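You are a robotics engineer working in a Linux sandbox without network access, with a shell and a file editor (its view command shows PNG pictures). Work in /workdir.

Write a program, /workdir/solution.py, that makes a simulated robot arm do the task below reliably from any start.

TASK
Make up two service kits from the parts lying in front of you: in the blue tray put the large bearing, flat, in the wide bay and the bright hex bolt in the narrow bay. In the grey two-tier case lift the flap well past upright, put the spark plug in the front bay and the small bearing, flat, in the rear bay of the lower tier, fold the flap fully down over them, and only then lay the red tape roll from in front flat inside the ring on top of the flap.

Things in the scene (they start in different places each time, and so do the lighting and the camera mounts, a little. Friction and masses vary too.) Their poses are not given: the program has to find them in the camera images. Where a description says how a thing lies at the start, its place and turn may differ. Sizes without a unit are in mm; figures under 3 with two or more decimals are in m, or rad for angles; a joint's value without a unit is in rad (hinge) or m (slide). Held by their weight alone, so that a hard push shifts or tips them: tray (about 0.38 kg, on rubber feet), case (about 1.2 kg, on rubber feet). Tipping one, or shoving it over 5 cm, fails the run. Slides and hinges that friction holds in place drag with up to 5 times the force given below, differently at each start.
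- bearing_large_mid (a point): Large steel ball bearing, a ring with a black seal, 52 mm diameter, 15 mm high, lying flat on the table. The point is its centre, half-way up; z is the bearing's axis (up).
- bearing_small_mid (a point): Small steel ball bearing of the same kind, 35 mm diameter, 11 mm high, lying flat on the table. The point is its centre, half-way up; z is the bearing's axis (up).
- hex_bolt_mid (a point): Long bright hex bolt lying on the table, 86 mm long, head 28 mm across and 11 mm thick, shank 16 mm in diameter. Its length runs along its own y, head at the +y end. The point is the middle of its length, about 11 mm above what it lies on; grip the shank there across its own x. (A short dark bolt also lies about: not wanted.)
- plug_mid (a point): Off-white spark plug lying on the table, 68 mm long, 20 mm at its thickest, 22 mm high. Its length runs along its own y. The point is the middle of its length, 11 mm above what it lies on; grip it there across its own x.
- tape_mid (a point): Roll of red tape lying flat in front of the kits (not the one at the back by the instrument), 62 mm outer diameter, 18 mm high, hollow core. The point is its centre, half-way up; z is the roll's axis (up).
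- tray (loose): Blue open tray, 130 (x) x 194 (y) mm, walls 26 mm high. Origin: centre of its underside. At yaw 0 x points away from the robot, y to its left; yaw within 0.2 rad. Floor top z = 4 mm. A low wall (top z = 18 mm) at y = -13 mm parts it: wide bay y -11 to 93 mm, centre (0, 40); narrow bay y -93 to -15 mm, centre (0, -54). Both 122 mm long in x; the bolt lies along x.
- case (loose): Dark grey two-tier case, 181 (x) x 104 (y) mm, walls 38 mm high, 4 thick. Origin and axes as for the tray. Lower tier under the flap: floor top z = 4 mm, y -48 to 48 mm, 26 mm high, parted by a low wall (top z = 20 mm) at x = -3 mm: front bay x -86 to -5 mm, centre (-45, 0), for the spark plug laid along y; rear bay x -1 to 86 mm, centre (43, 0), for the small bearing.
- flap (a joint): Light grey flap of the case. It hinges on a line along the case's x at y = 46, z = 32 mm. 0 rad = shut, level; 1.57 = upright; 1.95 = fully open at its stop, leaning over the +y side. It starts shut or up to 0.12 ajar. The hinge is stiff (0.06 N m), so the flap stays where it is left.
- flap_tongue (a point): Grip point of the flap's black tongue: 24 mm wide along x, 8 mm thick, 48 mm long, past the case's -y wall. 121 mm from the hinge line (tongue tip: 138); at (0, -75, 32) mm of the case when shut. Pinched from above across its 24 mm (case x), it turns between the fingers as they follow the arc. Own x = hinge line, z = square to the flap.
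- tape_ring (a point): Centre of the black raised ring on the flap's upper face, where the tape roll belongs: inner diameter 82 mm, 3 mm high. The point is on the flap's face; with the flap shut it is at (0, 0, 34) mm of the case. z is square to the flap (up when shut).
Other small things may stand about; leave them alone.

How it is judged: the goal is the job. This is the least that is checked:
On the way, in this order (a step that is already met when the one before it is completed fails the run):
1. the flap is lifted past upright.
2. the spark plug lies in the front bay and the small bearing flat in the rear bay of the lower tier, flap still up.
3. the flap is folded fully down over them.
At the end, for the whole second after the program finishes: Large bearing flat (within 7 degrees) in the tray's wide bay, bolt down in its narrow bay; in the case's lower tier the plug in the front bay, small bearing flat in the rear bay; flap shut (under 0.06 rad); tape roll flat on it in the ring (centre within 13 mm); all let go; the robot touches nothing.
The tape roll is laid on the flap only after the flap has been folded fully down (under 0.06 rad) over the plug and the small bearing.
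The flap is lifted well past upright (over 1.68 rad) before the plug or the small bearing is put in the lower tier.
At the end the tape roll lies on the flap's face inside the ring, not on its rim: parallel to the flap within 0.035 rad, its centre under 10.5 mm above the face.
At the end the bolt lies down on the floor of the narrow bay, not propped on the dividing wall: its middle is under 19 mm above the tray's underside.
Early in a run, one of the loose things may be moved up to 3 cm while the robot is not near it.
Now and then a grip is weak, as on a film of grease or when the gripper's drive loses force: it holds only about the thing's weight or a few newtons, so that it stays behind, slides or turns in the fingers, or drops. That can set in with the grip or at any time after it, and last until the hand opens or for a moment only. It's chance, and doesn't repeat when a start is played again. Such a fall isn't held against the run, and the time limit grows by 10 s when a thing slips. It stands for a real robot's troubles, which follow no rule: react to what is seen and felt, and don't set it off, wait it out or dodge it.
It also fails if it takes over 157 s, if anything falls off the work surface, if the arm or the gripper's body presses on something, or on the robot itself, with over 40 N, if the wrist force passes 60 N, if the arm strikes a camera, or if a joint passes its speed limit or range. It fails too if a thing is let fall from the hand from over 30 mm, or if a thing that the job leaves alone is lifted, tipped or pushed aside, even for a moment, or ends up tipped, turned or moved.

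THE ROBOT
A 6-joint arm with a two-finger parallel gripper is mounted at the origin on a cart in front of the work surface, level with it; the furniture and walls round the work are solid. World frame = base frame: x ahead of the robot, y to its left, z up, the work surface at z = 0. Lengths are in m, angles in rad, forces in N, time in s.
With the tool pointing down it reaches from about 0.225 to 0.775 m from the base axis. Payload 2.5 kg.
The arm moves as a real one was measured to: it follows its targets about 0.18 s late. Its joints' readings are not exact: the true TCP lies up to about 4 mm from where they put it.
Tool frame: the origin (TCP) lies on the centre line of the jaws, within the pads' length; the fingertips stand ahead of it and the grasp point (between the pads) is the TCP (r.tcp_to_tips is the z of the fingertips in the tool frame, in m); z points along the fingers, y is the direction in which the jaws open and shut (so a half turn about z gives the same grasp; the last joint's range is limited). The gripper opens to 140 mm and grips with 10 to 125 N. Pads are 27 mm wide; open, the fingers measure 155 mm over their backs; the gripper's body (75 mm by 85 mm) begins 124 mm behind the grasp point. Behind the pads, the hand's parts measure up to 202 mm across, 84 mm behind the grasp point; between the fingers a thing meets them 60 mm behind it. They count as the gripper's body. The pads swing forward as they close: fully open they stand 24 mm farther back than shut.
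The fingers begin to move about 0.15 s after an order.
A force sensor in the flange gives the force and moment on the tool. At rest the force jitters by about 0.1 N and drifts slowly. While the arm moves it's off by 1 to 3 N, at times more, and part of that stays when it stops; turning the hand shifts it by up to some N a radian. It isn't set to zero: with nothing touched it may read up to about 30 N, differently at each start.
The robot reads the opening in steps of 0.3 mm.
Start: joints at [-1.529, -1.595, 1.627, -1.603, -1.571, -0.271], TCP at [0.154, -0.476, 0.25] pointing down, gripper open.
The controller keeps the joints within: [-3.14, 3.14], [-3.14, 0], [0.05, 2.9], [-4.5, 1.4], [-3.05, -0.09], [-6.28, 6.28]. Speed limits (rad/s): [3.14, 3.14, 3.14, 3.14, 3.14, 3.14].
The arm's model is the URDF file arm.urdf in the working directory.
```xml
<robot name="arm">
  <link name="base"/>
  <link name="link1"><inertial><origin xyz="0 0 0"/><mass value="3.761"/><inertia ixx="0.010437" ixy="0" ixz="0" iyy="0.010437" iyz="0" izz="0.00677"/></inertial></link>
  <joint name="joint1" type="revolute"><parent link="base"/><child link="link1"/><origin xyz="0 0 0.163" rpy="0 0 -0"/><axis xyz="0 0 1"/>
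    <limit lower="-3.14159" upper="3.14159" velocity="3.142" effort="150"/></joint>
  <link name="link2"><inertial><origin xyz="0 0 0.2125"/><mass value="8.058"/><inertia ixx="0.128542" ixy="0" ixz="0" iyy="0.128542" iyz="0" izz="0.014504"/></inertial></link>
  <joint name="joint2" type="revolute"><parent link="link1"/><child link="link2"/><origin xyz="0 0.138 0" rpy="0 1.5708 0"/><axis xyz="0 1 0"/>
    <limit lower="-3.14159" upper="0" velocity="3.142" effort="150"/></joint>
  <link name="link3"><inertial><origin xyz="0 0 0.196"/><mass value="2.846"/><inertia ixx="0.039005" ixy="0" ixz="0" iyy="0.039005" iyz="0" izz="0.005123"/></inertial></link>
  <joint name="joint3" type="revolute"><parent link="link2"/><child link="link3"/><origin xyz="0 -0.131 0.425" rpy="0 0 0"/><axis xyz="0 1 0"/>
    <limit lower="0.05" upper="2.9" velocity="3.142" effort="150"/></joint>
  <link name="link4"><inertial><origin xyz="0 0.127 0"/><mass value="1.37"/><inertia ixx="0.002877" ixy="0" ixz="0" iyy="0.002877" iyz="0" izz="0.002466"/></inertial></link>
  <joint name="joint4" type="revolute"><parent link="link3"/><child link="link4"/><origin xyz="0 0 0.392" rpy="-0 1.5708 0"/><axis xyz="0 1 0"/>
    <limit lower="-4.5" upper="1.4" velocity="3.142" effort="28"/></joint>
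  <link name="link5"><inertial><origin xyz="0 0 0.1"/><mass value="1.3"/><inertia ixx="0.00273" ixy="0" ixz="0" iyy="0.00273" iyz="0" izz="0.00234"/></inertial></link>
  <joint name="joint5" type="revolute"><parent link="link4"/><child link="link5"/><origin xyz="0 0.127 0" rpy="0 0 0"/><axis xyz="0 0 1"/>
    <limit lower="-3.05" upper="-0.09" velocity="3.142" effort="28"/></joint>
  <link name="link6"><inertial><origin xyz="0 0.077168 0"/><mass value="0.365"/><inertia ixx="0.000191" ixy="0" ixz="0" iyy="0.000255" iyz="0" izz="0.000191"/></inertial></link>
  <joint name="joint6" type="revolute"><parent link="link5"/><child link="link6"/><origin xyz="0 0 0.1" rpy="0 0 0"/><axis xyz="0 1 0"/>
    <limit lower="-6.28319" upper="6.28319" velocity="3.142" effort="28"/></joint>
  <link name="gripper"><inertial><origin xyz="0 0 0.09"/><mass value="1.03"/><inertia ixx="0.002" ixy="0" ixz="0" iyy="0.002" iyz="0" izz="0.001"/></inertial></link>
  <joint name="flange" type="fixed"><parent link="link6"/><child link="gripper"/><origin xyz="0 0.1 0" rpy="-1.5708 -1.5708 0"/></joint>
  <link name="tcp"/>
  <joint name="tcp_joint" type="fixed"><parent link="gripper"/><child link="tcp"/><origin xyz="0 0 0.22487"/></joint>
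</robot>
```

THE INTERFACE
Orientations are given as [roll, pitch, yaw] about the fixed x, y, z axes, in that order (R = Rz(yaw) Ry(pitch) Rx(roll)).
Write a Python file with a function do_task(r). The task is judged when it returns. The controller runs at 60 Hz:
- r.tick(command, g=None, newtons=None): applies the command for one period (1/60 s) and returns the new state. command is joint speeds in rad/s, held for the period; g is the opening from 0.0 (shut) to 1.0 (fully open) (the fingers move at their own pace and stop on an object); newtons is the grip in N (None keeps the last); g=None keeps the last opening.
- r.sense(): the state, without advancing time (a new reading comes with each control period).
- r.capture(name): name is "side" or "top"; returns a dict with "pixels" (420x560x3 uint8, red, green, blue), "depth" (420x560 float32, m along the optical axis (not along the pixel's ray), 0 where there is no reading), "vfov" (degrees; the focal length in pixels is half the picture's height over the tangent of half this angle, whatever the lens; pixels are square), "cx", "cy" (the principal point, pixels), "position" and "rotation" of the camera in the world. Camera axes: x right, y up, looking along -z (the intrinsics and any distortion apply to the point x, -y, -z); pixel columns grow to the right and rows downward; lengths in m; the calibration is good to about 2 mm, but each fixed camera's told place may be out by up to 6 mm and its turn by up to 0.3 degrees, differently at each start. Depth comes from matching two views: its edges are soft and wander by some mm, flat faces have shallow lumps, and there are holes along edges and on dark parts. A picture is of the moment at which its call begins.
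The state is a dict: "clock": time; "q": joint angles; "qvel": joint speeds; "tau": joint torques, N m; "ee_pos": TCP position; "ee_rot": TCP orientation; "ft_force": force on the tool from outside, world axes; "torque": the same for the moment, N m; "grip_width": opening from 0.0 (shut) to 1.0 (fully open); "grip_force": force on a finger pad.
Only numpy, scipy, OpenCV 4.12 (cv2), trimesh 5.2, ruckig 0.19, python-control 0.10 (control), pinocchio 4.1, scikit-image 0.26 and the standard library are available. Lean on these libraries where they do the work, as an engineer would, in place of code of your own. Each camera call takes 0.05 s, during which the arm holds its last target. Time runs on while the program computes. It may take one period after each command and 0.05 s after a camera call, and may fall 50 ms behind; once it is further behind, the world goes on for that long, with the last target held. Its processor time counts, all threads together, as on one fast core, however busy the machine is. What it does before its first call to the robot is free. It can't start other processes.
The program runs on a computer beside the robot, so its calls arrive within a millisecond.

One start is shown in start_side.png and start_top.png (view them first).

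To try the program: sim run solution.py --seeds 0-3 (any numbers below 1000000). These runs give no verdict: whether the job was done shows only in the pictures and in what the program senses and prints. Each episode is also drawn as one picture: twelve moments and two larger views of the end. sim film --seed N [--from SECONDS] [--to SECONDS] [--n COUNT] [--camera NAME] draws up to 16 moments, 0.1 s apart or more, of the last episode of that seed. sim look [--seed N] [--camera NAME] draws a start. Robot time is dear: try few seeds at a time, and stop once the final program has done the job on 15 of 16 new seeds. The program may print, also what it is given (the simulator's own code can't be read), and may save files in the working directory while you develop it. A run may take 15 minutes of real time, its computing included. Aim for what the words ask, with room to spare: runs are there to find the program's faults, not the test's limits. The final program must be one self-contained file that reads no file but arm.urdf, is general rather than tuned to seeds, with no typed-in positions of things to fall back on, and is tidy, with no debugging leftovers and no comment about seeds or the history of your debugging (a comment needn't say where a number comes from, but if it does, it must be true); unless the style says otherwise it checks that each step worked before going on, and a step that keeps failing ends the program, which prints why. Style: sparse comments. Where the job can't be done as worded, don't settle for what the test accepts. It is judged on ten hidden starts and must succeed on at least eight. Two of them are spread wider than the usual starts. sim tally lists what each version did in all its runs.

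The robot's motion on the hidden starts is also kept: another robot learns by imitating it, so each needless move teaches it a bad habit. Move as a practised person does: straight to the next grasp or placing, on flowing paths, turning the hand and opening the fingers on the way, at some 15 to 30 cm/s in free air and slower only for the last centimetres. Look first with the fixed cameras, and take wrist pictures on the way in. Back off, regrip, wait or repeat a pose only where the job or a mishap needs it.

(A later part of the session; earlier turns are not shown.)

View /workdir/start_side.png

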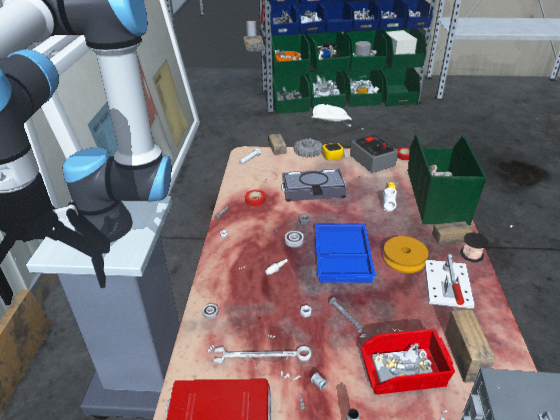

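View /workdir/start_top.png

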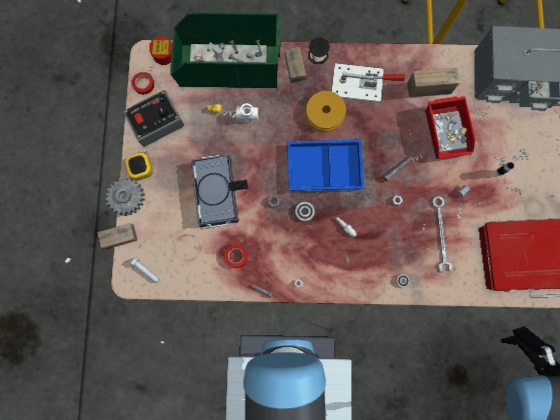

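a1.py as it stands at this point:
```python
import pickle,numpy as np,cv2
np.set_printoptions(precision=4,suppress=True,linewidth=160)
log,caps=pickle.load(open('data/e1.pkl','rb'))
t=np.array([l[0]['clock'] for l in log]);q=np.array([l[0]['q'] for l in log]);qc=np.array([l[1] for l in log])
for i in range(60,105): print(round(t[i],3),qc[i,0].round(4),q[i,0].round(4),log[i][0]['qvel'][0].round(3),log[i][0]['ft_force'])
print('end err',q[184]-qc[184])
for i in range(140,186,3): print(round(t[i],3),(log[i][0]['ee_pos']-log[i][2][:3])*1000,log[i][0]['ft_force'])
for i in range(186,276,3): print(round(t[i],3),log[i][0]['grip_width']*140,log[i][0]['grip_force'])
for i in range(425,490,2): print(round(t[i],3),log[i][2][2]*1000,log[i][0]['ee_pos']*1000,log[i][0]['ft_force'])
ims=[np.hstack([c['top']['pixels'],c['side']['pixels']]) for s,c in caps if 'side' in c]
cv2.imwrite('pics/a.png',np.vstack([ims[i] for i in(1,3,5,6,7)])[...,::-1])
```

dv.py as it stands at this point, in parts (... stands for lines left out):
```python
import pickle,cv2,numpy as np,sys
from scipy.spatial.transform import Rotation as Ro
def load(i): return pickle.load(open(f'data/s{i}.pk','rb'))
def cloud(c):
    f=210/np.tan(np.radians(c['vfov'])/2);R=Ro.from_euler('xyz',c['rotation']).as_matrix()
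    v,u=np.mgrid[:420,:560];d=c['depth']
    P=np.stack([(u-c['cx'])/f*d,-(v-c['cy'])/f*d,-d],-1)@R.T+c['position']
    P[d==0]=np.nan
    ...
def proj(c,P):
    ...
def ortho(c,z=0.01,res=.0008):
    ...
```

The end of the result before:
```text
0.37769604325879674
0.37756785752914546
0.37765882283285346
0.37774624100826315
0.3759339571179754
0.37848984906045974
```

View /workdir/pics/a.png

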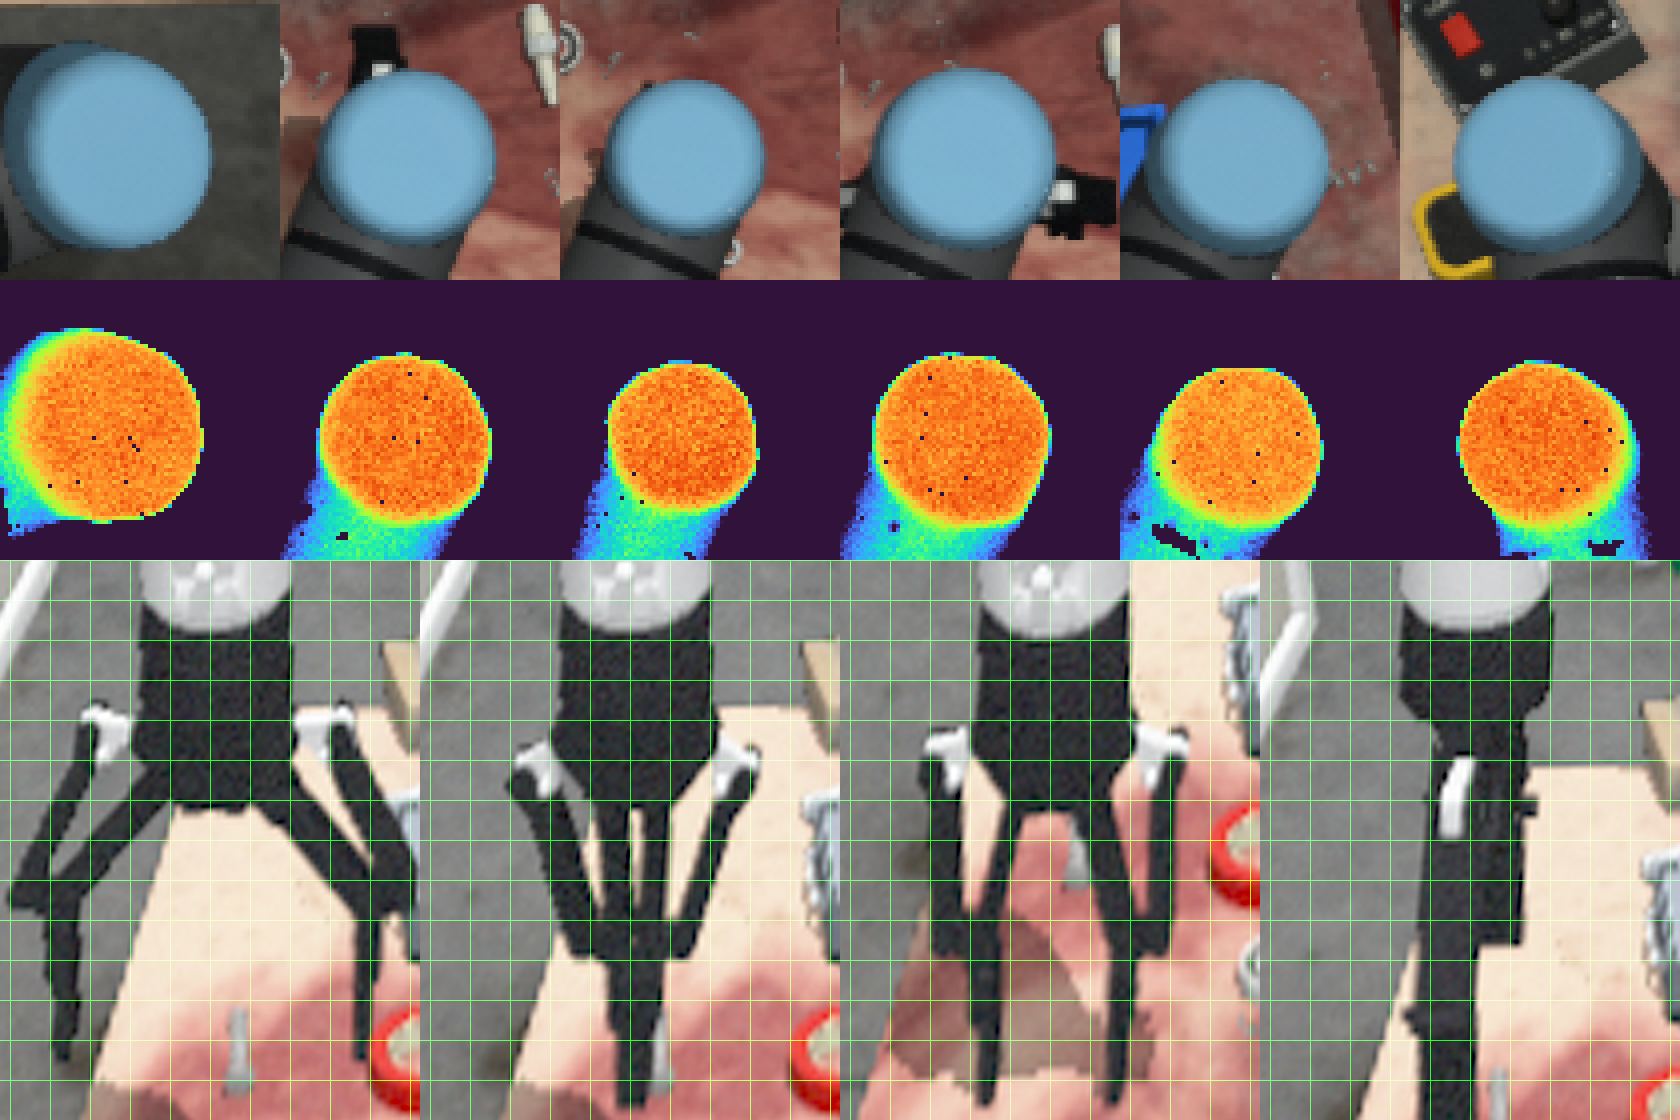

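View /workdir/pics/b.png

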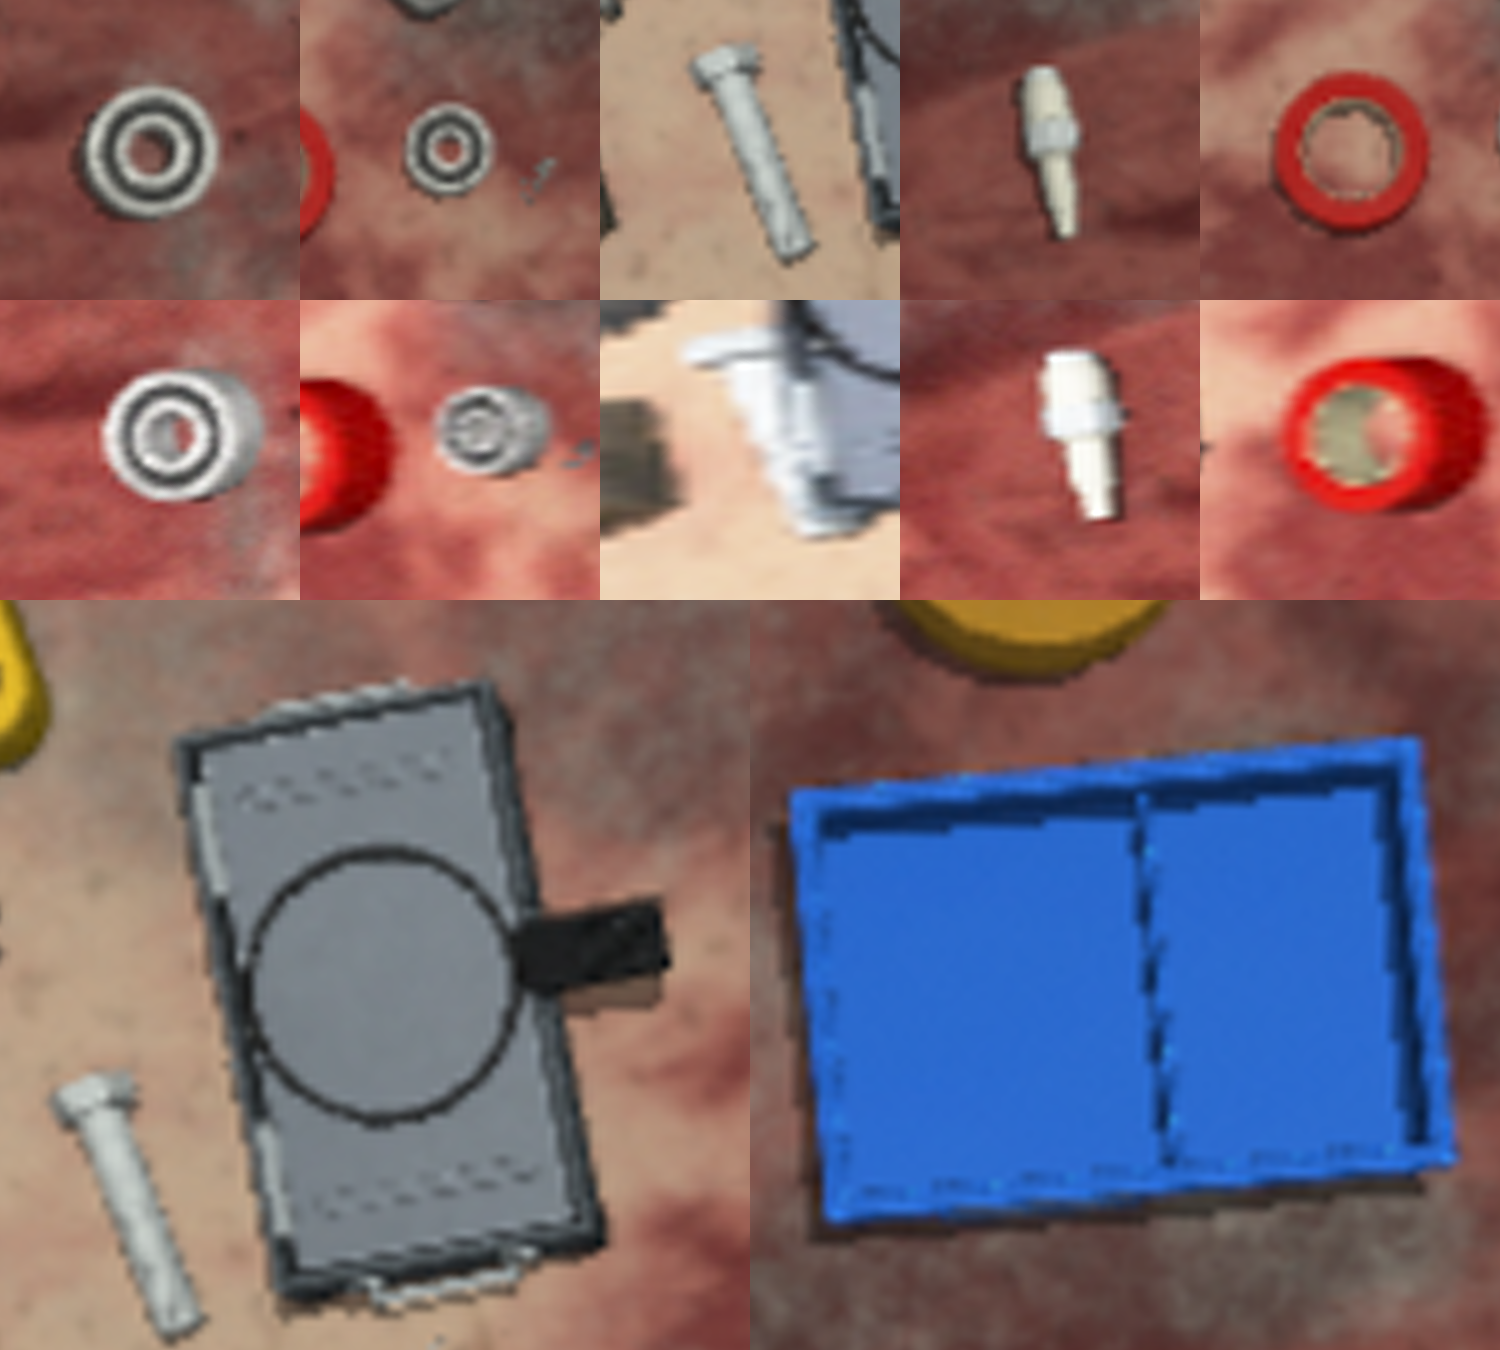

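```bash
cd /workdir; cat > a4.py <<'E'
import pickle,numpy as np
from scipy.optimize import least_squares
from scipy.signal import lsim
log,caps=pickle.load(open('data/e1.pkl','rb'));log=log[:186]
t=np.array([l[0]['clock'] for l in log]);q=np.array([l[0]['q'] for l in log]);qc=np.array([l[1] for l in log])
T=np.arange(t[0],t[-1],1/600)
tt=np.r_[t[:75],t[74]+.05,t[75:]]
for j in (0,2,5):
  c=np.r_[qc[:75,j],qc[74,j],qc[75:,j]]-qc[0,j]
  def f(p): return np.interp(t,T,lsim(([1],np.polymul([p[0],1],[p[1],1])),np.interp(T-p[2],tt,c),T-T[0])[1])-(q[:,j]-qc[0,j])
  r=least_squares(f,[.09,.05,.02]);print(r.x,abs(r.fun).max())
E
python3 a4.py
cat > p1.py <<'E'
"""Makes up two service kits, a tray and a two-tier case, using two fixed RGB-D cameras.

Things are found by matching coloured point models against the pictures. The scene is kept in the
top camera's frame, levelled on the table; the cap on the arm's wrist ties that frame to the arm.
"""
from collections import Counter, namedtuple

import cv2
import numpy as np
import pinocchio as pin
from ruckig import InputParameter, Ruckig, Trajectory
from scipy import ndimage
from scipy.spatial.transform import Rotation

cv2.setNumThreads(1)

MM = 1e-3
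DT = 1 / 60
REACH = (0.235, 0.775)

FLOOR = 4 * MM
FLAP_FACE = 34 * MM
HINGE_Y, HINGE_Z = 46 * MM, 32 * MM
TONGUE_RADIUS, TONGUE_WIDTH = 121 * MM, 24 * MM
FLAP_UP, FLAP_UP_MIN, FLAP_SHUT_MAX = 1.85, 1.74, 0.045

CAP_HEIGHT, CAP_RADIUS, CAP_ROUNDING = 0.379, 38.5 * MM, 8 * MM


class Failure(Exception):
    pass


def rot2(angle):
    c, s = np.cos(angle), np.sin(angle)
    return np.array([[c, -s], [s, c]])


def wrap(angle, period=2 * np.pi):
    return (angle + period / 2) % period - period / 2


def to_world(pose, points):
    """Poses are (x, y, z, yaw); points are rows of (x, y) or (x, y, z)."""
    out = np.array(points, float)
    out[..., :2] = out[..., :2] @ rot2(pose[3]).T
    return out + pose[:out.shape[-1]]


def to_local(pose, xy):
    return (np.asarray(xy)[..., :2] - pose[:2]) @ rot2(pose[3])


# ---------------------------------------------------------------- models
# A model is rows of (x, y, z, brightness, saturation), drawn in mm with a border of table round it.

TABLE, STEEL, SEAL = (0.45, 0.4), (0.9, 0.05), (0.3, 0.05)
RED, CARD, BLUE = (0.2, 0.85), (0.55, 0.25), (0.65, 0.8)
DARK_GREY, LIGHT_GREY, BLACK = (0.27, 0.15), (0.65, 0.1), (0.12, 0.1)


def grid(x0, x1, y0, y1, step):
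    axes = [np.linspace(a, b, max(2, round((b - a) / step) + 1)) for a, b in ((x0, x1), (y0, y1))]
    return [g.ravel() for g in np.meshgrid(*axes)]


def paint(x, y, z, colour):
    return np.column_stack(np.broadcast_arrays(x * MM, y * MM, z * MM, *colour))


def block(x0, x1, y0, y1, z0, z1, colour, step=2.5):
    rows = [paint(*grid(x0, x1, y0, y1, step), z1, colour)]
    shaded = (0.7 * colour[0], colour[1])
    x, z = grid(x0, x1, z0, z1, step)
    rows += [paint(x, y, z, shaded) for y in (y0, y1)]
    y, z = grid(y0, y1, z0, z1, step)
    rows += [paint(x, y, z, shaded) for x in (x0, x1)]
    return np.vstack(rows)


def border(half_x, half_y, step):
    x, y = grid(-half_x - 12, half_x + 12, -half_y - 12, half_y + 12, step)
    outside = (abs(x) > half_x) | (abs(y) > half_y)
    return paint(x[outside], y[outside], 0, TABLE)


def ring_model(radii, colours, height):
    x, y = grid(-radii[-1] - 9, radii[-1] + 9, -radii[-1] - 9, radii[-1] + 9, 1.1)
    r = np.hypot(x, y)
    bare = (r < radii[0]) | ((r > radii[-1]) & (r < radii[-1] + 9))
    rows = [paint(x[bare], y[bare], 0, TABLE)]
    for inner, outer, colour in zip(radii, radii[1:], colours):
        band = (r >= inner) & (r < outer)
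        rows.append(paint(x[band], y[band], height, colour))
    turn, z = grid(0, 2 * np.pi * radii[-1], 0, height - 1, 1.1)
    turn = turn / radii[-1]
    for radius, colour in ((radii[0], colours[0]), (radii[-1], colours[-1])):
        rows.append(paint(radius * np.cos(turn), radius * np.sin(turn), z, (0.8 * colour[0], colour[1])))
    return np.vstack(rows)


def rod_model(stations, radii, axis_heights):
    """A turned part lying along x, its thick end at +x."""
    x, turn = grid(stations[0], stations[-1], -30, 30, 1.1)
    turn = turn / 30 * 2.4
    r = np.interp(x, stations, radii)
    z = np.interp(x, (stations[0], stations[-1]), axis_heights) + r * np.cos(turn)
    body = paint(x, r * np.sin(turn), z, (STEEL[0] * (0.85 + 0.15 * np.cos(turn)), STEEL[1]))
    x, y = grid(stations[0] - 10, stations[-1] + 10, -26, 26, 1.1)
    r = np.interp(x, stations, radii)
    bare = ((abs(y) > r) | (x < stations[0]) | (x > stations[-1])) & (abs(y) < r + 10)
    return np.vstack([body, paint(x[bare], y[bare], 0, TABLE)])


def box_model(half_x, half_y, height, colour):
    x, y = half_x - 4, half_y - 4
    return np.vstack([
        border(half_x, half_y, 2.5), paint(*grid(-x, x, -y, y, 2.5), 4, colour),
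        block(-half_x, half_x, y, half_y, 0, height, colour),
        block(-half_x, half_x, -half_y, -y, 0, height, colour),
        block(x, half_x, -y, y, 0, height, colour), block(-half_x, -x, -y, y, 0, height, colour)])


def flap_model():
    x, y = grid(-85, 85, -45, 45, 2)
    on_ring = abs(np.hypot(x, y) - 42.5) < 1.5
    return np.vstack([paint(x[~on_ring], y[~on_ring], 34, LIGHT_GREY),
                      paint(x[on_ring], y[on_ring], 36, BLACK),
                      block(-12, 12, -92, -44, 28, 36, BLACK, 2)])


def swing(points, angle):
    """Turns points of the shut flap (case frame) about the hinge."""
    out = np.array(points, float)
    hinge = (HINGE_Y, HINGE_Z)
    out[..., 1:3] = (out[..., 1:3] - hinge) @ rot2(angle) + hinge
    return out


TRAY = np.vstack([box_model(65, 97, 26, BLUE), block(-61, 61, -15, -11, 4, 18, BLUE)])
CASE = np.vstack([box_model(90.5, 52, 38, DARK_GREY), block(-5, -1, -48, 48, 4, 20, DARK_GREY),
                  block(92, 97, -25, 25, 24, 28, STEEL), block(-97, -92, -25, 25, 24, 28, STEEL)])
FLAP = flap_model()

# width: between the jaws; tips: their height over the part's base; grip_at: along the part's x.
Part = namedtuple("Part", "model width half_length height tips grip_at round")
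PARTS = {
    "tape": Part(ring_model((20, 22, 31), (CARD, RED), 18), 62 * MM, 31 * MM, 18 * MM, 7 * MM, 0, True),
    "large bearing": Part(ring_model((9.5, 15.5, 20.5, 26), (STEEL, SEAL, STEEL), 15),
                          52 * MM, 26 * MM, 15 * MM, 5 * MM, 0, True),
    "bolt": Part(rod_model((-43, 32, 32.1, 43), (8, 8, 13.5, 13.5), (8, 13.5)),
                 16 * MM, 43 * MM, 26 * MM, 4.5 * MM, 5 * MM, False),
    "plug": Part(rod_model((-34, -2, -1, 12, 13, 34), (4.5, 7, 10.5, 10.5, 9.5, 6.5), (11, 11)),
                 20 * MM, 34 * MM, 22 * MM, 4.5 * MM, 4 * MM, False),
    "small bearing": Part(ring_model((5.5, 9.5, 13.5, 17.5), (STEEL, SEAL, STEEL), 11),
                          35 * MM, 17.5 * MM, 11 * MM, 4 * MM, 0, True),
}

# centre and half: the bay in its holder's frame; axis: the way a long part lies in it.
Bay = namedtuple("Bay", "holder centre half floor axis")
BAYS = {
    "large bearing": Bay("tray", (0, 41 * MM), (61 * MM, 52 * MM), FLOOR, None),
    "bolt": Bay("tray", (0, -54 * MM), (61 * MM, 39 * MM), FLOOR, 0),
    "plug": Bay("case", (-45 * MM, 0), (40.5 * MM, 48 * MM), FLOOR, np.pi / 2),
    "small bearing": Bay("case", (43 * MM, 0), (43.5 * MM, 48 * MM), FLOOR, None),
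    "tape": Bay("case", (0, 0), (41 * MM, 41 * MM), FLAP_FACE, None),
}


# ---------------------------------------------------------------- vision

class View:
    """One picture, as layers of brightness, saturation, height and nearby greatest height."""

    def __init__(self, shot, mount):
        self.position, self.rotation = mount
        self.pixels = shot["pixels"]
        rows, cols = shot["depth"].shape
        focal = rows / 2 / np.tan(np.radians(shot["vfov"]) / 2)
        lens = np.array([[focal, 0, -shot["cx"]], [0, -focal, -shot["cy"]], [0, 0, -1]])
        self.projection = lens @ self.rotation.T
        self.rays = np.linalg.inv(self.projection)
        a, b, c = self.rays[2].astype(np.float32)
        slope = a * np.arange(cols, dtype=np.float32) + (b * np.arange(rows, dtype=np.float32) + c)[:, None]
        height = shot["depth"] * slope + np.float32(self.position[2])
        height[shot["depth"] == 0] = 1
        height = cv2.medianBlur(height, 3)
        red, green, blue = cv2.split(self.pixels)
        bright = cv2.addWeighted(green, 0.5, blue, 0.5, 0).astype(np.float32) / 255
        strongest = cv2.max(cv2.max(red, green), blue).astype(np.float32)
        saturation = (strongest - cv2.min(cv2.min(red, green), blue)) / (strongest + 12)
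        self.layers = cv2.merge([bright, saturation, height, cv2.dilate(height, np.ones((3, 3)))])

    def project(self, points):
        p = (points - self.position) @ self.projection.T
        return (p[..., :2] / p[..., 2:]).astype(np.float32)

    def read(self, u, v):
        return cv2.remap(self.layers, u, v, cv2.INTER_LINEAR, borderValue=(0, 0, 1, 1))

    def sample(self, points):
        uv = self.project(points)
        return self.read(uv[..., 0], uv[..., 1])

    def on_ray(self, points, height):
        """Where the lines of sight through the points pass the given heights."""
        ray = points - self.position
        return self.position + ray * ((height - self.position[2]) / ray[..., 2])[..., None]

    def template(self, model, pose, count):
        """About count of the model's points that face this camera."""
        world = to_world(pose, model[:, :3])
        cells = (self.project(world) * 1.3).astype(np.int64) @ (1, 4096)
        order = np.lexsort((-world[:, 2], cells))
        first = np.flatnonzero(np.diff(cells[order], prepend=-1))
        front = np.repeat(world[order[first], 2], np.diff(first, append=len(order)))
        facing = order[world[order, 2] > front - 2.5 * MM]
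        return model[np.random.default_rng(0).permutation(facing)[:count]]

    def score(self, template, poses):
        """Likeness (up to 1) and unhidden share of the template at each pose."""
        yaws, which = np.unique(poses[:, 3], return_inverse=True)
        turned = np.stack([self.projection @ to_world(np.array([0, 0, 0, a]), template[:, :3]).T
                           for a in yaws], 1).astype(np.float32)
        origins = (self.projection @ (poses[:, :3] - self.position).T).astype(np.float32)
        u, v, w = turned[:, which] + origins[..., None]
        *seen, tallest = cv2.split(self.read(u / w, v / w))
        ceiling = poses[:, 2:3] + template[:, 2].max() + 9 * MM
        clear = (tallest < ceiling.astype(np.float32)).astype(np.float32)
        count = clear.sum(1) + 1e-3
        total = 0
        for layer, column in zip(seen, (3, 4, 2)):
            wanted = (template[:, column] - template[:, column].mean()).astype(np.float32)
            layer *= clear
            mean_seen, mean_wanted = layer.sum(1) / count, clear @ wanted / count
            both = layer @ wanted / count - mean_seen * mean_wanted
            var_seen = np.einsum("ij,ij->i", layer, layer) / count - mean_seen ** 2
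            var_wanted = clear @ wanted ** 2 / count - mean_wanted ** 2
            if column == 2:
                total = total + 2 * both / (var_seen + var_wanted + 1e-6)
            else:
                total = total + both / np.sqrt(np.maximum(var_seen * var_wanted, 0) + 1e-6)
        return total / 3, count / len(template)

    def refine(self, model, pose, turns):
        template = self.template(model, pose, 1500 if len(model) > 12000 else 700)
        lever = abs(template[:, :2]).max()
        moves = np.array([(x, y, 0, a / lever) for x in (0, -1, 1) for y in (0, -1, 1)
                          for a in ((0, -1, 1) if turns else (0,))])
        for step in (2 * MM, 1.5 * MM, 1 * MM, 0.5 * MM):
            poses = pose + step * moves
            likeness, clear = self.score(template, poses)
            best = likeness.argmax()
            pose = poses[best]
        return Match(pose, likeness[best], clear[best])

    def search(self, model, poses, turns, tries=1):
        template = self.template(model, poses[len(poses) // 2], 400 if len(model) > 12000 else 220)
        merit = []
        for batch in np.array_split(poses, 1 + len(poses) // 400):
            likeness, clear = self.score(template, batch)
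            merit.append(likeness * np.minimum(1, clear / 0.75))
        merit = np.concatenate(merit)
        matches = []
        for _ in range(tries):
            best = poses[merit.argmax()]
            matches.append(self.refine(model, best, turns))
            merit[(np.hypot(*(poses - best)[:, :2].T) < 12 * MM) & (abs(wrap(poses[:, 3] - best[3])) < 1)] = -1
        return max(matches, key=lambda m: m.likeness * min(1, m.clear / 0.75))


Match = namedtuple("Match", "pose likeness clear")


def spread(places, yaws):
    return np.column_stack([np.tile(places, (len(yaws), 1)), np.repeat(yaws, len(places))])


def around(pose, reach, step, turns):
    x, y = grid(-reach, reach, -reach, reach, step)
    inside = np.hypot(x, y) <= reach
    return pose + spread(np.column_stack([x, y, 0 * x])[inside], turns)


CELL = 3 * MM
MAP = np.stack(np.meshgrid(np.arange(0.15, 0.9, CELL), np.arange(-0.6, 0.6, CELL), [0.01], indexing="ij"), -1)[:, :, 0]
MAP_RADIUS = np.hypot(MAP[..., 0], MAP[..., 1])
WITHIN_REACH = (MAP_RADIUS > REACH[0]) & (MAP_RADIUS < REACH[1])


def level(shot):
    """The camera's mount, turned and raised so that it sees the table at z = 0."""
    position = np.array(shot["position"], float)
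    rotation = Rotation.from_euler("xyz", shot["rotation"]).as_matrix()
    view = View(shot, (position, rotation))
    places = MAP[::2, ::2]
    points = view.on_ray(places, view.sample(places)[..., 2]).reshape(-1, 3)
    points = points[abs(points[:, 2]) < 0.02]
    basis = np.column_stack([points[:, :2] - position[:2], np.ones(len(points))])
    plane = np.array([0, 0, np.median(points[:, 2])])
    for band in (7 * MM, 4 * MM, 3 * MM, 3 * MM):
        near = abs(points[:, 2] - basis @ plane) < band
        plane = np.linalg.lstsq(basis[near], points[near, 2], rcond=None)[0]
    tilt = Rotation.from_rotvec([-plane[1], plane[0], 0]).as_matrix()
    return position - (0, 0, plane[2]), tilt @ rotation


def flap_angle(views, case):
    """The hinge angle that best fits the depth readings, and how well (0: no evidence)."""
    x, y = grid(-75, 75, -38, 10, 12)
    face = np.vstack([paint(x, y, 0, BLACK), paint(*grid(-6, 6, -86, -56, 6), 0, BLACK)])[:, :3]
    half_thickness = np.where(face[:, 1] < -0.05, 4 * MM, 2 * MM)[:, None]
    angles = np.arange(-0.04, 2.02, 0.01)
    arm = HINGE_Y - face[:, 1]
    middle = to_world(case, np.stack(np.broadcast_arrays(
        face[:, 0], HINGE_Y - np.outer(np.cos(angles), arm), HINGE_Z + np.outer(np.sin(angles), arm)), -1))
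    normal = np.column_stack([np.outer(np.sin(angles), rot2(case[3])[:, 1]), np.cos(angles)])
    fit = 0
    for view in views:
        sight = view.position - middle.mean(1)
        sight /= np.linalg.norm(sight, axis=1, keepdims=True)
        facing = (sight * normal).sum(1)
        points = middle + (np.sign(facing)[:, None] * normal)[:, None] * half_thickness
        ahead = (view.sample(points)[..., 2] - points[..., 2]) / sight[:, 2:]
        fit = fit + abs(facing) * (np.exp(-(ahead / (7 * MM)) ** 2) - (ahead < -20 * MM)).mean(1)
    return angles[fit.argmax()], fit.max()


def cap_offset(view, tcp):
    """The arm's own reading of the TCP less where the camera sees it; None if the cap isn't seen."""
    centre = tcp + (0, 0, CAP_HEIGHT)
    x, y = grid(-15 * MM, 15 * MM, -15 * MM, 15 * MM, 3 * MM)
    height = np.median(view.sample(centre + np.column_stack([x, y, 0 * x])[None])[..., 2])
    if abs(height - centre[2]) > 12 * MM:
        return None
    centre[2] = height
    turn = np.linspace(0, 2 * np.pi, 72, endpoint=False)
    outward = np.column_stack([np.cos(turn), np.sin(turn), 0 * turn])
    slant = outward @ (centre - view.position) / (view.position[2] - height)
    # On the side towards the camera the outline is the cap's skirt, not its rim.
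    outward, slant = outward[slant > -0.08], slant[slant > -0.08]
    rim = CAP_RADIUS + CAP_ROUNDING * (np.hypot(1, slant) - 1 - slant)
    radii = np.arange(15, 62, 0.25) * MM
    for _ in range(2):
        uv = view.project(centre + outward[:, None] * radii[:, None])
        red, green, blue = cv2.split(cv2.remap(view.pixels, uv, None, cv2.INTER_LINEAR).astype(np.float32))
        cap = (blue - red > 14) & (green - red > 0.45 * (blue - red))
        excess = radii[cap.argmin(1)] - rim
        good = abs(excess) < 18 * MM
        for band in (4 * MM, 2 * MM, 1.5 * MM):
            if good.sum() < 22:
                return None
            shift = np.linalg.lstsq(outward[good, :2], excess[good], rcond=None)[0]
            good = abs(excess - outward[:, :2] @ shift) < band
        centre[:2] += shift
    return tcp + (0, 0, CAP_HEIGHT) - centre

E
cat > t1.py <<'E'
from p1 import *
import pickle,time
np.set_printoptions(precision=1,suppress=True,linewidth=170)
log,caps=pickle.load(open('data/e1.pkl','rb'))
m=level(caps[0][1]['top'])
for s,c in caps:
    t=time.time();v=View(c['top'],m);t1=time.time();o=cap_offset(v,s['ee_pos']);print(s['ee_pos']*1000,None if o is None else o*1000,t1-t,time.time()-t1)
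print(len(TRAY),len(CASE),len(FLAP),[len(p.model) for p in PARTS.values()])
E
OMP_NUM_THREADS=1 python3 t1.py
```

```text
[0.08807233 0.04741474 0.0349344 ] 0.00016663376191439205
[0.09143797 0.04326326 0.03583698] 0.00013687148914302404
[0.09290935 0.04573711 0.03183617] 0.0001484951425925196
[ 153.9 -475.7  250.2] None 0.003536701202392578 0.0004761219024658203
[ 242.2 -304.8  201.6] [ 2.7 -6.4 -1.7] 0.0076825618743896484 0.0018813610076904297
[385. -20. 120.] [ 5.9 -4.4 -1.4] 0.001764535903930664 0.001581430435180664
[385. -20. 120.] [ 6.2 -4.4 -1.3] 0.001710653305053711 0.0014548301696777344
[385.2 -20.   20.1] [ 6.6 -4.6 -1.1] 0.0014827251434326172 0.0016894340515136719
[385.4 -20.1  17.5] [ 6.8 -4.7 -1.8] 0.0015401840209960938 0.001451253890991211
[385. -20. 150.] [ 6.2 -3.9 -1.2] 0.0014510154724121094 0.0014429092407226562
[ 550. -150.  150.] [ 6.4 -4.8 -0.1] 0.0014655590057373047 0.0010862350463867188
[550. 250. 150.] [ 5.9  0.8 -0.6] 0.0013840198516845703 0.001219034194946289
12716 13323 4661 [9856, 7405, 6550, 5208, 3809]
```

```bash
cd /workdir; cat > p2.py <<'E'
class Scene:
    """What is known of the things on the table, kept up to date by look()."""

    def __init__(self, robot):
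        self.robot = robot
        shots = {camera: robot.capture(camera) for camera in ("top", "side")}
        self.mounts = {camera: level(shot) for camera, shot in shots.items()}
        self.poses = {}
        self.flap = 0.0
        self.unconfirmed = set()
        self.offsets = []
        self.clutter = np.zeros(MAP.shape[:2], np.float32)
        top = View(shots["top"], self.mounts["top"])
        for name in ("tray", "case", *PARTS):
            if not self.find(top, name):
                raise Failure(f"cannot find the {name}")
            if name == "case":
                self.flap = max(0.0, flap_angle([top], self.poses[name])[0])
                self.poses[name] = top.refine(self.model(name), self.poses[name], True).pose
        self.map_clutter(top)
        self.align_side(View(shots["side"], self.mounts["side"]))

    def model(self, name):
        if name == "case":
            return np.vstack([CASE, swing(FLAP, self.flap)])
        return TRAY if name == "tray" else PARTS[name].model

    def covers(self, name, xy, margin):
        local = abs(to_local(self.poses[name], xy))
        if name in PARTS and PARTS[name].round:
            return np.hypot(local[..., 0], local[..., 1]) < PARTS[name].half_length + margin
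        half_x, half_y = HALF_SIZE[name]
        return (local[..., 0] < half_x + margin) & (local[..., 1] < half_y + margin)

    def support(self, xy):
        """The height of what a part would lie on."""
        height = np.zeros(np.shape(xy)[:-1])
        for holder, floor in (("tray", FLOOR), ("case", FLAP_FACE if self.flap < 0.3 else FLOOR)):
            height[self.covers(holder, xy, 0)] = floor
        return height

    def best_of(self, view, name, poses, tries):
        """The best match among the poses, leaving out those where another part lies."""
        if name in PARTS:
            poses[:, 2] = self.support(poses[:, :2])
            for other in self.poses.keys() & PARTS.keys() - {name} - self.unconfirmed:
                poses = poses[~self.covers(other, poses, 3 * MM) | (poses[:, 2] > self.poses[other][2] + 0.02)]
        if not len(poses):
            return Match(None, 0, 0)
        return view.search(self.model(name), poses, turns(name), tries)

    def find(self, top, name):
        """Searches the whole of the reachable table."""
        bright, saturation, height, _ = cv2.split(top.sample(MAP))
        if name in PARTS:
            part = PARTS[name]
            height = height - self.support(MAP[..., :2])
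            cue = (height > 4 * MM) & (height < 40 * MM) & ((saturation > 0.5) == (name == "tape"))
            size = (part.width, part.width)
            yaws = [0] if part.round else np.arange(0, 2 * np.pi, np.pi / 12)
        else:
            if name == "tray":
                pixels = cv2.remap(top.pixels, top.project(MAP), None, cv2.INTER_LINEAR)
                cue = (pixels[..., 2] > 1.6 * pixels[..., 0] + 10) & (height < 40 * MM)
            else:
                cue = (height > 22 * MM) & (height < 55 * MM) & (saturation < 0.4)
            size = 2 * np.array(HALF_SIZE[name])
            yaws = np.arange(-0.48, 0.5, 0.06)
        share = ndimage.uniform_filter(cue.astype(np.float32), [round(s / CELL) for s in size]) * WITHIN_REACH
        likely = share > ((0.25 if part.round else 0.5) if name in PARTS else 0.93 * share.max())
        if turns(name):
            likely &= np.indices(likely.shape).sum(0) % 2 == 0
        match = self.best_of(top, name, spread(MAP[likely] * (1, 1, 0), yaws), 5)
        self.dbg = match
        if match.likeness < FOUND or match.clear < 0.7:
            return False
        self.poses[name] = match.pose
        self.unconfirmed.discard(name)
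        return True

    def map_clutter(self, top):
        """Updates the heights of everything that isn't modelled, wherever the arm doesn't hide it."""
        pass

    def align_side(self, side):
        """Shifts and turns the side camera to agree with the top one."""
        pairs = []
        for name, pose in self.poses.items():
            match = side.search(self.model(name), around(pose, 27 * MM, 3 * MM, [0]), turns(name))
            self.sd[name]=match
            if match.likeness > FOUND and match.clear > 0.8:
                pairs.append((match.pose[:2], pose[:2]))
E
cat > t2.py <<'E'
exec(open('p1.py').read()+'''
FOUND=.3
HALF_SIZE={"tray":(.065,.097),"case":(.0905,.052),"bolt":(.043,.012),"plug":(.034,.01)}
def turns(name): return name not in PARTS or not PARTS[name].round
'''+open('p2.py').read())
import pickle,time
np.set_printoptions(precision=1,suppress=True,linewidth=170)
Scene.sd={}
class R:
    def __init__(s,d): s.d=d
    def capture(s,n): return s.d[n]
for i in range(16):
    d=pickle.load(open(f'data/s{i}.pk','rb'))[0];t=time.time();S=Scene(R(d));t=time.time()-t
    top=View(d['top'],S.mounts['top']);side=View(d['side'],S.mounts['side'])
    print(i,round(t,2),'flap',round(S.flap,2),np.round(flap_angle([top],S.poses['case']),2).tolist(),np.round(flap_angle([side],S.sd['case'].pose),2).tolist())
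    for n in list(S.poses):
        m=top.refine(S.model(n),S.poses[n],turns(n));s=S.sd[n]
        f=0
        if n in PARTS:
            p=S.poses[n];S.poses['x']=p;PARTS['x']=PARTS[n]._replace(round=True,half_length=.03);S.find(top,n);f=S.dbg.likeness;S.poses[n]=p;del S.poses['x'],PARTS['x']
        print(f'   {n:14}',m.pose*[1e3,1e3,1e3,57.3],f'{m.likeness:.2f} {m.clear:.2f} false {f:.2f} | side {s.likeness:.2f} {s.clear:.2f}',(s.pose-m.pose)[[0,1,3]]*[1e3,1e3,57.3])
E
OMP_NUM_THREADS=1 python3 t2.py
```

```text
0 0.63 flap 0.01 [0.01, 0.92] [0.02, 0.46]
   tray           [ 656.5 -113.     0.     5. ] 0.76 1.00 false 0.00 | side 0.78 1.00 [ 7.  -3.5 -0.3]
   case           [540.  274.5   0.   11.2] 0.77 1.00 false 0.00 | side 0.80 0.98 [ 7.  -4.5  1.4]
   tape           [475.5 120.    0.    0. ] 0.76 1.00 false 0.76 | side 0.85 1.00 [ 7.5 -2.5  0. ]
   large bearing  [ 455. -264.    0.    0.] 0.84 1.00 false 0.42 | side 0.87 1.00 [ 6.5 -2.   0. ]
   bolt           [472.5 359.5   0.   21.5] 0.71 1.00 false 0.62 | side 0.42 0.68 [ 5.5 -6.  -5.9]
   plug           [ 491.  -141.5    0.    10.4] 0.88 1.00 false 0.69 | side 0.91 1.00 [ 8.  -4.5  0.7]
   small bearing  [486.5  44.    0.    0. ] 0.79 1.00 false 0.48 | side 0.78 1.00 [ 7.  -2.5  0. ]
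1 0.56 flap 0.03 [0.03, 0.9] [0.05, 0.42]
   tray           [643.5 -95.    0.   -2.6] 0.77 1.00 false 0.00 | side 0.77 1.00 [-4.  -0.5  0. ]
   case           [585.  204.5   0.    3.2] 0.77 1.00 false 0.00 | side 0.80 0.98 [-4.5 -1.   0.3]
   tape           [378. 351.   0.   0.] 0.76 1.00 false 0.70 | side 0.72 1.00 [-5.5 -1.5  0. ]
   large bearing  [408. 262.   0.   0.] 0.77 1.00 false 0.48 | side 0.62 1.00 [-6.   1.5  0. ]
   bolt           [ 432.  -258.     0.   148.9] 0.89 1.00 false 0.63 | side 0.84 1.00 [-2.  -2.5  0.5]
   plug           [ 509.  -121.5    0.    87.4] 0.89 1.00 false 0.68 | side 0.91 1.00 [-2.5 -2.   0.7]
   small bearing  [496.5  81.    0.    0. ] 0.81 1.00 false 0.49 | side 0.77 1.00 [-4.5  1.   0. ]
2 0.74 flap 0.1 [0.1, 0.91] [0.1, 0.54]
   tray           [707.5 131.5   0.    9.8] 0.72 1.00 false 0.00 | side 0.81 1.00 [-3.5  0.  -1.1]
   case           [ 635.5 -121.     0.    -8.8] 0.79 0.98 false 0.00 | side 0.68 0.98 [-1.   0.  -0.3]
   tape           [ 426.5 -290.     0.     0. ] 0.78 1.00 false 0.75 | side 0.84 1.00 [-2.  1.  0.]
   large bearing  [460.  -60.5   0.    0. ] 0.85 1.00 false 0.44 | side 0.81 1.00 [-3.   1.5  0. ]
   bolt           [448.5 133.    0.  227.7] 0.87 1.00 false 0.63 | side 0.89 1.00 [-4.5  0.   1.6]
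   plug           [478.5 325.    0.   54.8] 0.72 1.00 false 0.68 | side 0.73 1.00 [-4.   2.5  2.6]
   small bearing  [400.5 233.5   0.    0. ] 0.67 1.00 false 0.45 | side 0.60 1.00 [-4.5  3.5  0. ]
3 0.59 flap 0.02 [0.02, 0.93] [0.01, 0.64]
   tray           [708.5 135.5   0.    2.1] 0.75 1.00 false 0.00 | side 0.80 1.00 [-0.   0.  -0.8]
   case           [ 573.5 -163.     0.     5.1] 0.81 1.00 false 0.00 | side 0.78 1.00 [-0.5  1.  -0.3]
   tape           [488.5  36.    0.    0. ] 0.74 1.00 false 0.72 | side 0.85 1.00 [-0.5  2.   0. ]
   large bearing  [506. -49.   0.   0.] 0.86 1.00 false 0.35 | side 0.78 0.89 [-1.   2.5  0. ]
   bolt           [358.5 267.5   0.  280.7] 0.73 1.00 false 0.62 | side 0.72 1.00 [0. 4. 0.]
   plug           [451.  152.5   0.   56.7] 0.87 1.00 false 0.64 | side 0.89 1.00 [2.  2.5 3.9]
   small bearing  [ 374. -254.    0.    0.] 0.80 1.00 false 0.47 | side 0.71 1.00 [-2.  3.  0.]
4 0.74 flap 0.1 [0.11, 0.93] [0.12, 0.52]
   tray           [630. 212.   0.   0.] 0.74 1.00 false 0.00 | side 0.75 1.00 [ -0.5 -10.    0.8]
   case           [596.  -54.5   0.    0.6] 0.80 1.00 false 0.00 | side 0.76 0.97 [ 2.5 -7.   0. ]
   tape           [373.  314.5   0.    0. ] 0.75 1.00 false 0.75 | side 0.74 1.00 [ 0.5 -9.5  0. ]
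   large bearing  [ 457.  -133.5    0.     0. ] 0.88 1.00 false 0.45 | side 0.80 1.00 [ 3. -7.  0.]
   bolt           [433.5 164.5   0.  231. ] 0.89 1.00 false 0.58 | side 0.87 1.00 [  1.  -11.    2.7]
   plug           [ 524.  -180.5    0.    24.8] 0.84 1.00 false 0.63 | side 0.85 1.00 [ 4.  -8.   1.3]
   small bearing  [513.  192.5   0.    0. ] 0.69 1.00 false 0.48 | side 0.63 1.00 [ 1. -7.  0.]
5 0.64 flap 0.0 [-0.01, 0.91] [0.01, 0.52]
   tray           [600.5 -96.    0.    8.2] 0.76 1.00 false 0.00 | side 0.80 1.00 [-5.5 -6.   0. ]
   case           [660.  163.5   0.  -10.9] 0.80 0.99 false 0.00 | side 0.82 0.99 [-5.  -7.  -0.8]
   tape           [400.  184.5   0.    0. ] 0.73 1.00 false 0.76 | side 0.71 1.00 [-6.5 -8.5  0. ]
   large bearing  [340.5 389.    0.    0. ] 0.70 1.00 false 0.42 | side 0.55 1.00 [-8. -6.  0.]
   bolt           [ 394.5 -155.     0.   345. ] 0.84 1.00 false 0.57 | side 0.84 1.00 [-2.5 -7.5  0.5]
   plug           [488.  184.    0.   79.6] 0.76 1.00 false 0.60 | side 0.73 1.00 [-6.5 -5.   3.3]
   small bearing  [466.5 -79.5   0.    0. ] 0.81 1.00 false 0.45 | side 0.76 1.00 [-4.5 -5.5  0. ]
6 0.69 flap 0.04 [0.04, 0.92] [0.03, 0.59]
   tray           [673.5 202.    0.    1.3] 0.77 1.00 false 0.00 | side 0.77 1.00 [4.5 1.5 0. ]
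   case           [626.  -47.    0.   -1.4] 0.74 1.00 false 0.00 | side 0.77 0.99 [4.5 1.5 0.6]
   tape           [ 391.  -182.5    0.     0. ] 0.74 1.00 false 0.71 | side 0.86 1.00 [1.5 3.  0. ]
   large bearing  [393. 385.   0.   0.] 0.69 1.00 false 0.34 | side 0.49 1.00 [5. 8. 0.]
   bolt           [429.5 287.5   0.  101.2] 0.75 1.00 false 0.61 | side 0.76 1.00 [ 5.5  1.5 -0. ]
   plug           [495.5  44.5   0.  101.1] 0.87 1.00 false 0.64 | side 0.90 1.00 [ 4.   2.5 -0. ]
   small bearing  [485.5 -75.    0.    0. ] 0.84 1.00 false 0.47 | side 0.77 1.00 [3. 3. 0.]
7 0.63 flap 0.03 [0.03, 0.91] [0.03, 0.61]
   tray           [636.  225.    0.    0.5] 0.77 1.00 false 0.00 | side 0.70 1.00 [ 0.5  0.  -0.5]
   case           [ 567.5 -139.     0.     0.6] 0.79 0.99 false 0.00 | side 0.74 1.00 [1.5 0.5 0. ]
   tape           [509. -21.   0.   0.] 0.76 1.00 false 0.67 | side 0.82 0.84 [1.5 2.5 0. ]
   large bearing  [ 387.  -276.5    0.     0. ] 0.82 1.00 false 0.38 | side 0.74 1.00 [1.  3.5 0. ]
   bolt           [356.  314.    0.  308.1] 0.71 1.00 false 0.62 | side 0.62 1.00 [ 3.   4.  -4.3]
   plug           [447.5 232.    0.  221.8] 0.80 1.00 false 0.66 | side 0.75 1.00 [-1.5  3.   3.3]
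   small bearing  [448.5  47.5   0.    0. ] 0.79 1.00 false 0.48 | side 0.61 1.00 [0.5 3.5 0. ]
8 0.56 flap 0.02 [0.02, 0.88] [0.03, 0.49]
   tray           [ 505.5 -132.5    0.    -2.4] 0.78 1.00 false 0.00 | side 0.74 1.00 [ 2. -3.  0.]
   case           [640.  236.    0.    2.6] 0.80 0.98 false 0.00 | side 0.81 0.98 [ 3.5 -3.5  0. ]
   tape           [441.  34.   0.   0.] 0.73 1.00 false 0.75 | side 0.80 1.00 [ 2.5 -2.5  0. ]
   large bearing  [348.  289.5   0.    0. ] 0.75 1.00 false 0.44 | side 0.59 1.00 [ 2.  -1.5  0. ]
   bolt           [414.5 226.5   0.  270.6] 0.77 1.00 false 0.58 | side 0.75 1.00 [ 1.5 -8.5  1.6]
   plug           [438.  112.5   0.  179.4] 0.84 1.00 false 0.66 | side 0.85 1.00 [ 3.5 -5.  -2.6]
   small bearing  [ 336. -262.    0.    0.] 0.72 1.00 false 0.47 | side 0.53 1.00 [ 2. -2.  0.]
9 0.65 flap 0.08 [0.08, 0.88] [0.08, 0.36]
   tray           [640.  -95.    0.    9.8] 0.77 1.00 false 0.00 | side 0.79 1.00 [-8.5 -6.5 -0.5]
   case           [595.5 298.5   0.   -9.1] 0.75 1.00 false 0.00 | side 0.79 0.99 [-10.   -8.5  -2.2]
   tape           [416. 356.   0.   0.] 0.76 1.00 false 0.73 | side 0.70 1.00 [-11.5 -10.    0. ]
   large bearing  [ 471. -215.    0.    0.] 0.86 1.00 false 0.45 | side 0.81 1.00 [-7. -7.  0.]
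   bolt           [455.5  30.    0.  323.5] 0.85 1.00 false 0.64 | side 0.84 1.00 [ -6.  -11.    0.5]
   plug           [409.  158.5   0.  155.2] 0.84 1.00 false 0.67 | side 0.86 1.00 [-12.  -10.5  -2. ]
   small bearing  [499. -56.   0.   0.] 0.80 1.00 false 0.48 | side 0.79 1.00 [-8.5 -7.   0. ]
10 0.53 flap 0.03 [0.03, 0.94] [0.05, 0.6]
   tray           [640.5 183.    0.   -4.2] 0.73 1.00 false 0.00 | side 0.74 1.00 [-3.5  7.5  0. ]
   case           [ 552.5 -112.5    0.     4. ] 0.80 1.00 false 0.00 | side 0.76 1.00 [-2.   8.   0.6]
   tape           [ 375.  -196.5    0.     0. ] 0.77 1.00 false 0.78 | side 0.85 1.00 [-2.  9.  0.]
   large bearing  [426.  40.   0.   0.] 0.85 1.00 false 0.49 | side 0.79 1.00 [-2.5  9.   0. ]
   bolt           [ 391.  -299.5    0.   122.2] 0.87 1.00 false 0.63 | side 0.84 1.00 [0. 7. 0.]
   plug           [419.  242.    0.  183.9] 0.79 1.00 false 0.66 | side 0.79 1.00 [-5.   7.  -3.3]
   small bearing  [412. 163.   0.   0.] 0.83 1.00 false 0.49 | side 0.79 1.00 [-3.   8.5  0. ]
11 0.57 flap 0.03 [0.03, 0.94] [0.03, 0.63]
   tray           [680.5 145.5   0.   -6.4] 0.72 1.00 false 0.00 | side 0.74 1.00 [ 1.5 -7.   0.8]
   case           [ 574.  -144.5    0.    -1.1] 0.79 1.00 false 0.00 | side 0.67 0.99 [ 5.  -6.   0.3]
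   tape           [ 476.  -277.5    0.     0. ] 0.81 1.00 false 0.78 | side 0.84 1.00 [ 4.5 -4.5  0. ]
   large bearing  [433.5 -62.5   0.    0. ] 0.86 1.00 false 0.55 | side 0.80 1.00 [ 3.5 -6.   0. ]
   bolt           [389.5 336.5   0.  273.3] 0.79 1.00 false 0.65 | side 0.75 1.00 [  3.5 -13.    0. ]
   plug           [529.  184.    0.  345.7] 0.81 1.00 false 0.68 | side 0.82 1.00 [  3.5 -11.    0.7]
   small bearing  [454.5  24.5   0.    0. ] 0.77 1.00 false 0.50 | side 0.78 1.00 [ 3.5 -6.5  0. ]
12 0.66 flap 0.11 [0.11, 0.92] [0.1, 0.53]
   tray           [663.  226.    0.    8.5] 0.78 1.00 false 0.00 | side 0.80 1.00 [-3.   4.   0.3]
   case           [535.5 -50.5   0.    3.4] 0.81 1.00 false 0.00 | side 0.82 0.99 [-0.5  2.5 -0.8]
   tape           [389.5 301.    0.    0. ] 0.74 1.00 false 0.78 | side 0.73 1.00 [-4.  4.  0.]
   large bearing  [ 357. -288.    0.    0.] 0.78 1.00 false 0.35 | side 0.70 1.00 [0. 4. 0.]
   bolt           [496.5 180.    0.  288.3] 0.79 1.00 false 0.61 | side 0.77 1.00 [-2.   4.  -1.1]
   plug           [ 486.  -164.5    0.   204.8] 0.88 1.00 false 0.65 | side 0.88 1.00 [-0.5  2.5 -1.3]
   small bearing  [437. 189.   0.   0.] 0.81 1.00 false 0.50 | side 0.71 1.00 [-4.   4.5  0. ]
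13 0.6 flap 0.07 [0.07, 0.89] [0.07, 0.4]
   tray           [611.5 -92.5   0.   11.4] 0.76 1.00 false 0.00 | side 0.82 1.00 [ 0.5 -4.  -0.3]
   case           [579.  282.    0.   -9.5] 0.70 1.00 false 0.00 | side 0.75 1.00 [ 1.5 -5.5 -0.6]
   tape           [ 357. -233.    0.    0.] 0.76 1.00 false 0.78 | side 0.82 1.00 [ 0.5 -3.5  0. ]
   large bearing  [413.5 312.5   0.    0. ] 0.75 1.00 false 0.47 | side 0.58 1.00 [-0.5 -2.5  0. ]
   bolt           [344.5 310.    0.  275.4] 0.77 1.00 false 0.61 | side 0.71 1.00 [-1.  -2.5  0. ]
   plug           [542.5 171.    0.  225. ] 0.84 0.94 false 0.67 | side 0.78 1.00 [-1.  -7.   4.6]
   small bearing  [420.5  -4.5   0.    0. ] 0.82 1.00 false 0.48 | side 0.75 1.00 [ 0.5 -3.   0. ]
14 0.67 flap 0.08 [0.08, 0.92] [0.09, 0.57]
   tray           [629.  209.    0.  -10.8] 0.76 1.00 false 0.00 | side 0.79 1.00 [ -4.5 -12.    0.3]
   case           [ 604.5 -107.5    0.   -10.6] 0.80 1.00 false 0.00 | side 0.76 0.97 [ -2.5 -10.5   0. ]
   tape           [422. -85.   0.   0.] 0.78 1.00 false 0.67 | side 0.82 1.00 [ -3.5 -10.    0. ]
   large bearing  [480. 150.   0.   0.] 0.82 1.00 false 0.35 | side 0.79 1.00 [-3.  -9.5  0. ]
   bolt           [ 411.5 -295.     0.   141.9] 0.87 1.00 false 0.59 | side 0.88 1.00 [ -2.5 -10.5   0.5]
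   plug           [528.5 297.    0.  247.9] 0.77 1.00 false 0.65 | side 0.72 1.00 [ -3.  -11.    0.7]
   small bearing  [408. 373.   0.   0.] 0.58 1.00 false 0.53 | side 0.51 1.00 [-3.5 -8.5  0. ]
15 0.73 flap 0.08 [0.08, 0.87] [0.09, 0.4]
   tray           [ 526.5 -148.5    0.     6.4] 0.74 1.00 false 0.00 | side 0.76 1.00 [-3.5  0.5 -0.3]
   case           [630.5 170.    0.    7.2] 0.80 1.00 false 0.00 | side 0.79 0.97 [-1.5  2.5 -0.3]
   tape           [ 399. -154.    0.    0.] 0.75 1.00 false 0.69 | side 0.83 1.00 [-2.5  2.   0. ]
   large bearing  [ 419.5 -296.     0.     0. ] 0.80 1.00 false 0.35 | side 0.79 1.00 [-3.   2.5  0. ]
   bolt           [452.  129.5   0.   30.5] 0.88 1.00 false 0.58 | side 0.87 1.00 [-1.   1.5 -0.5]
   plug           [460.  237.    0.  262.2] 0.77 1.00 false 0.64 | side 0.72 1.00 [-2.  -4.5  1.3]
   small bearing  [400.  245.5   0.    0. ] 0.62 1.00 false 0.47 | side 0.51 1.00 [-2.  4.  0.]
```

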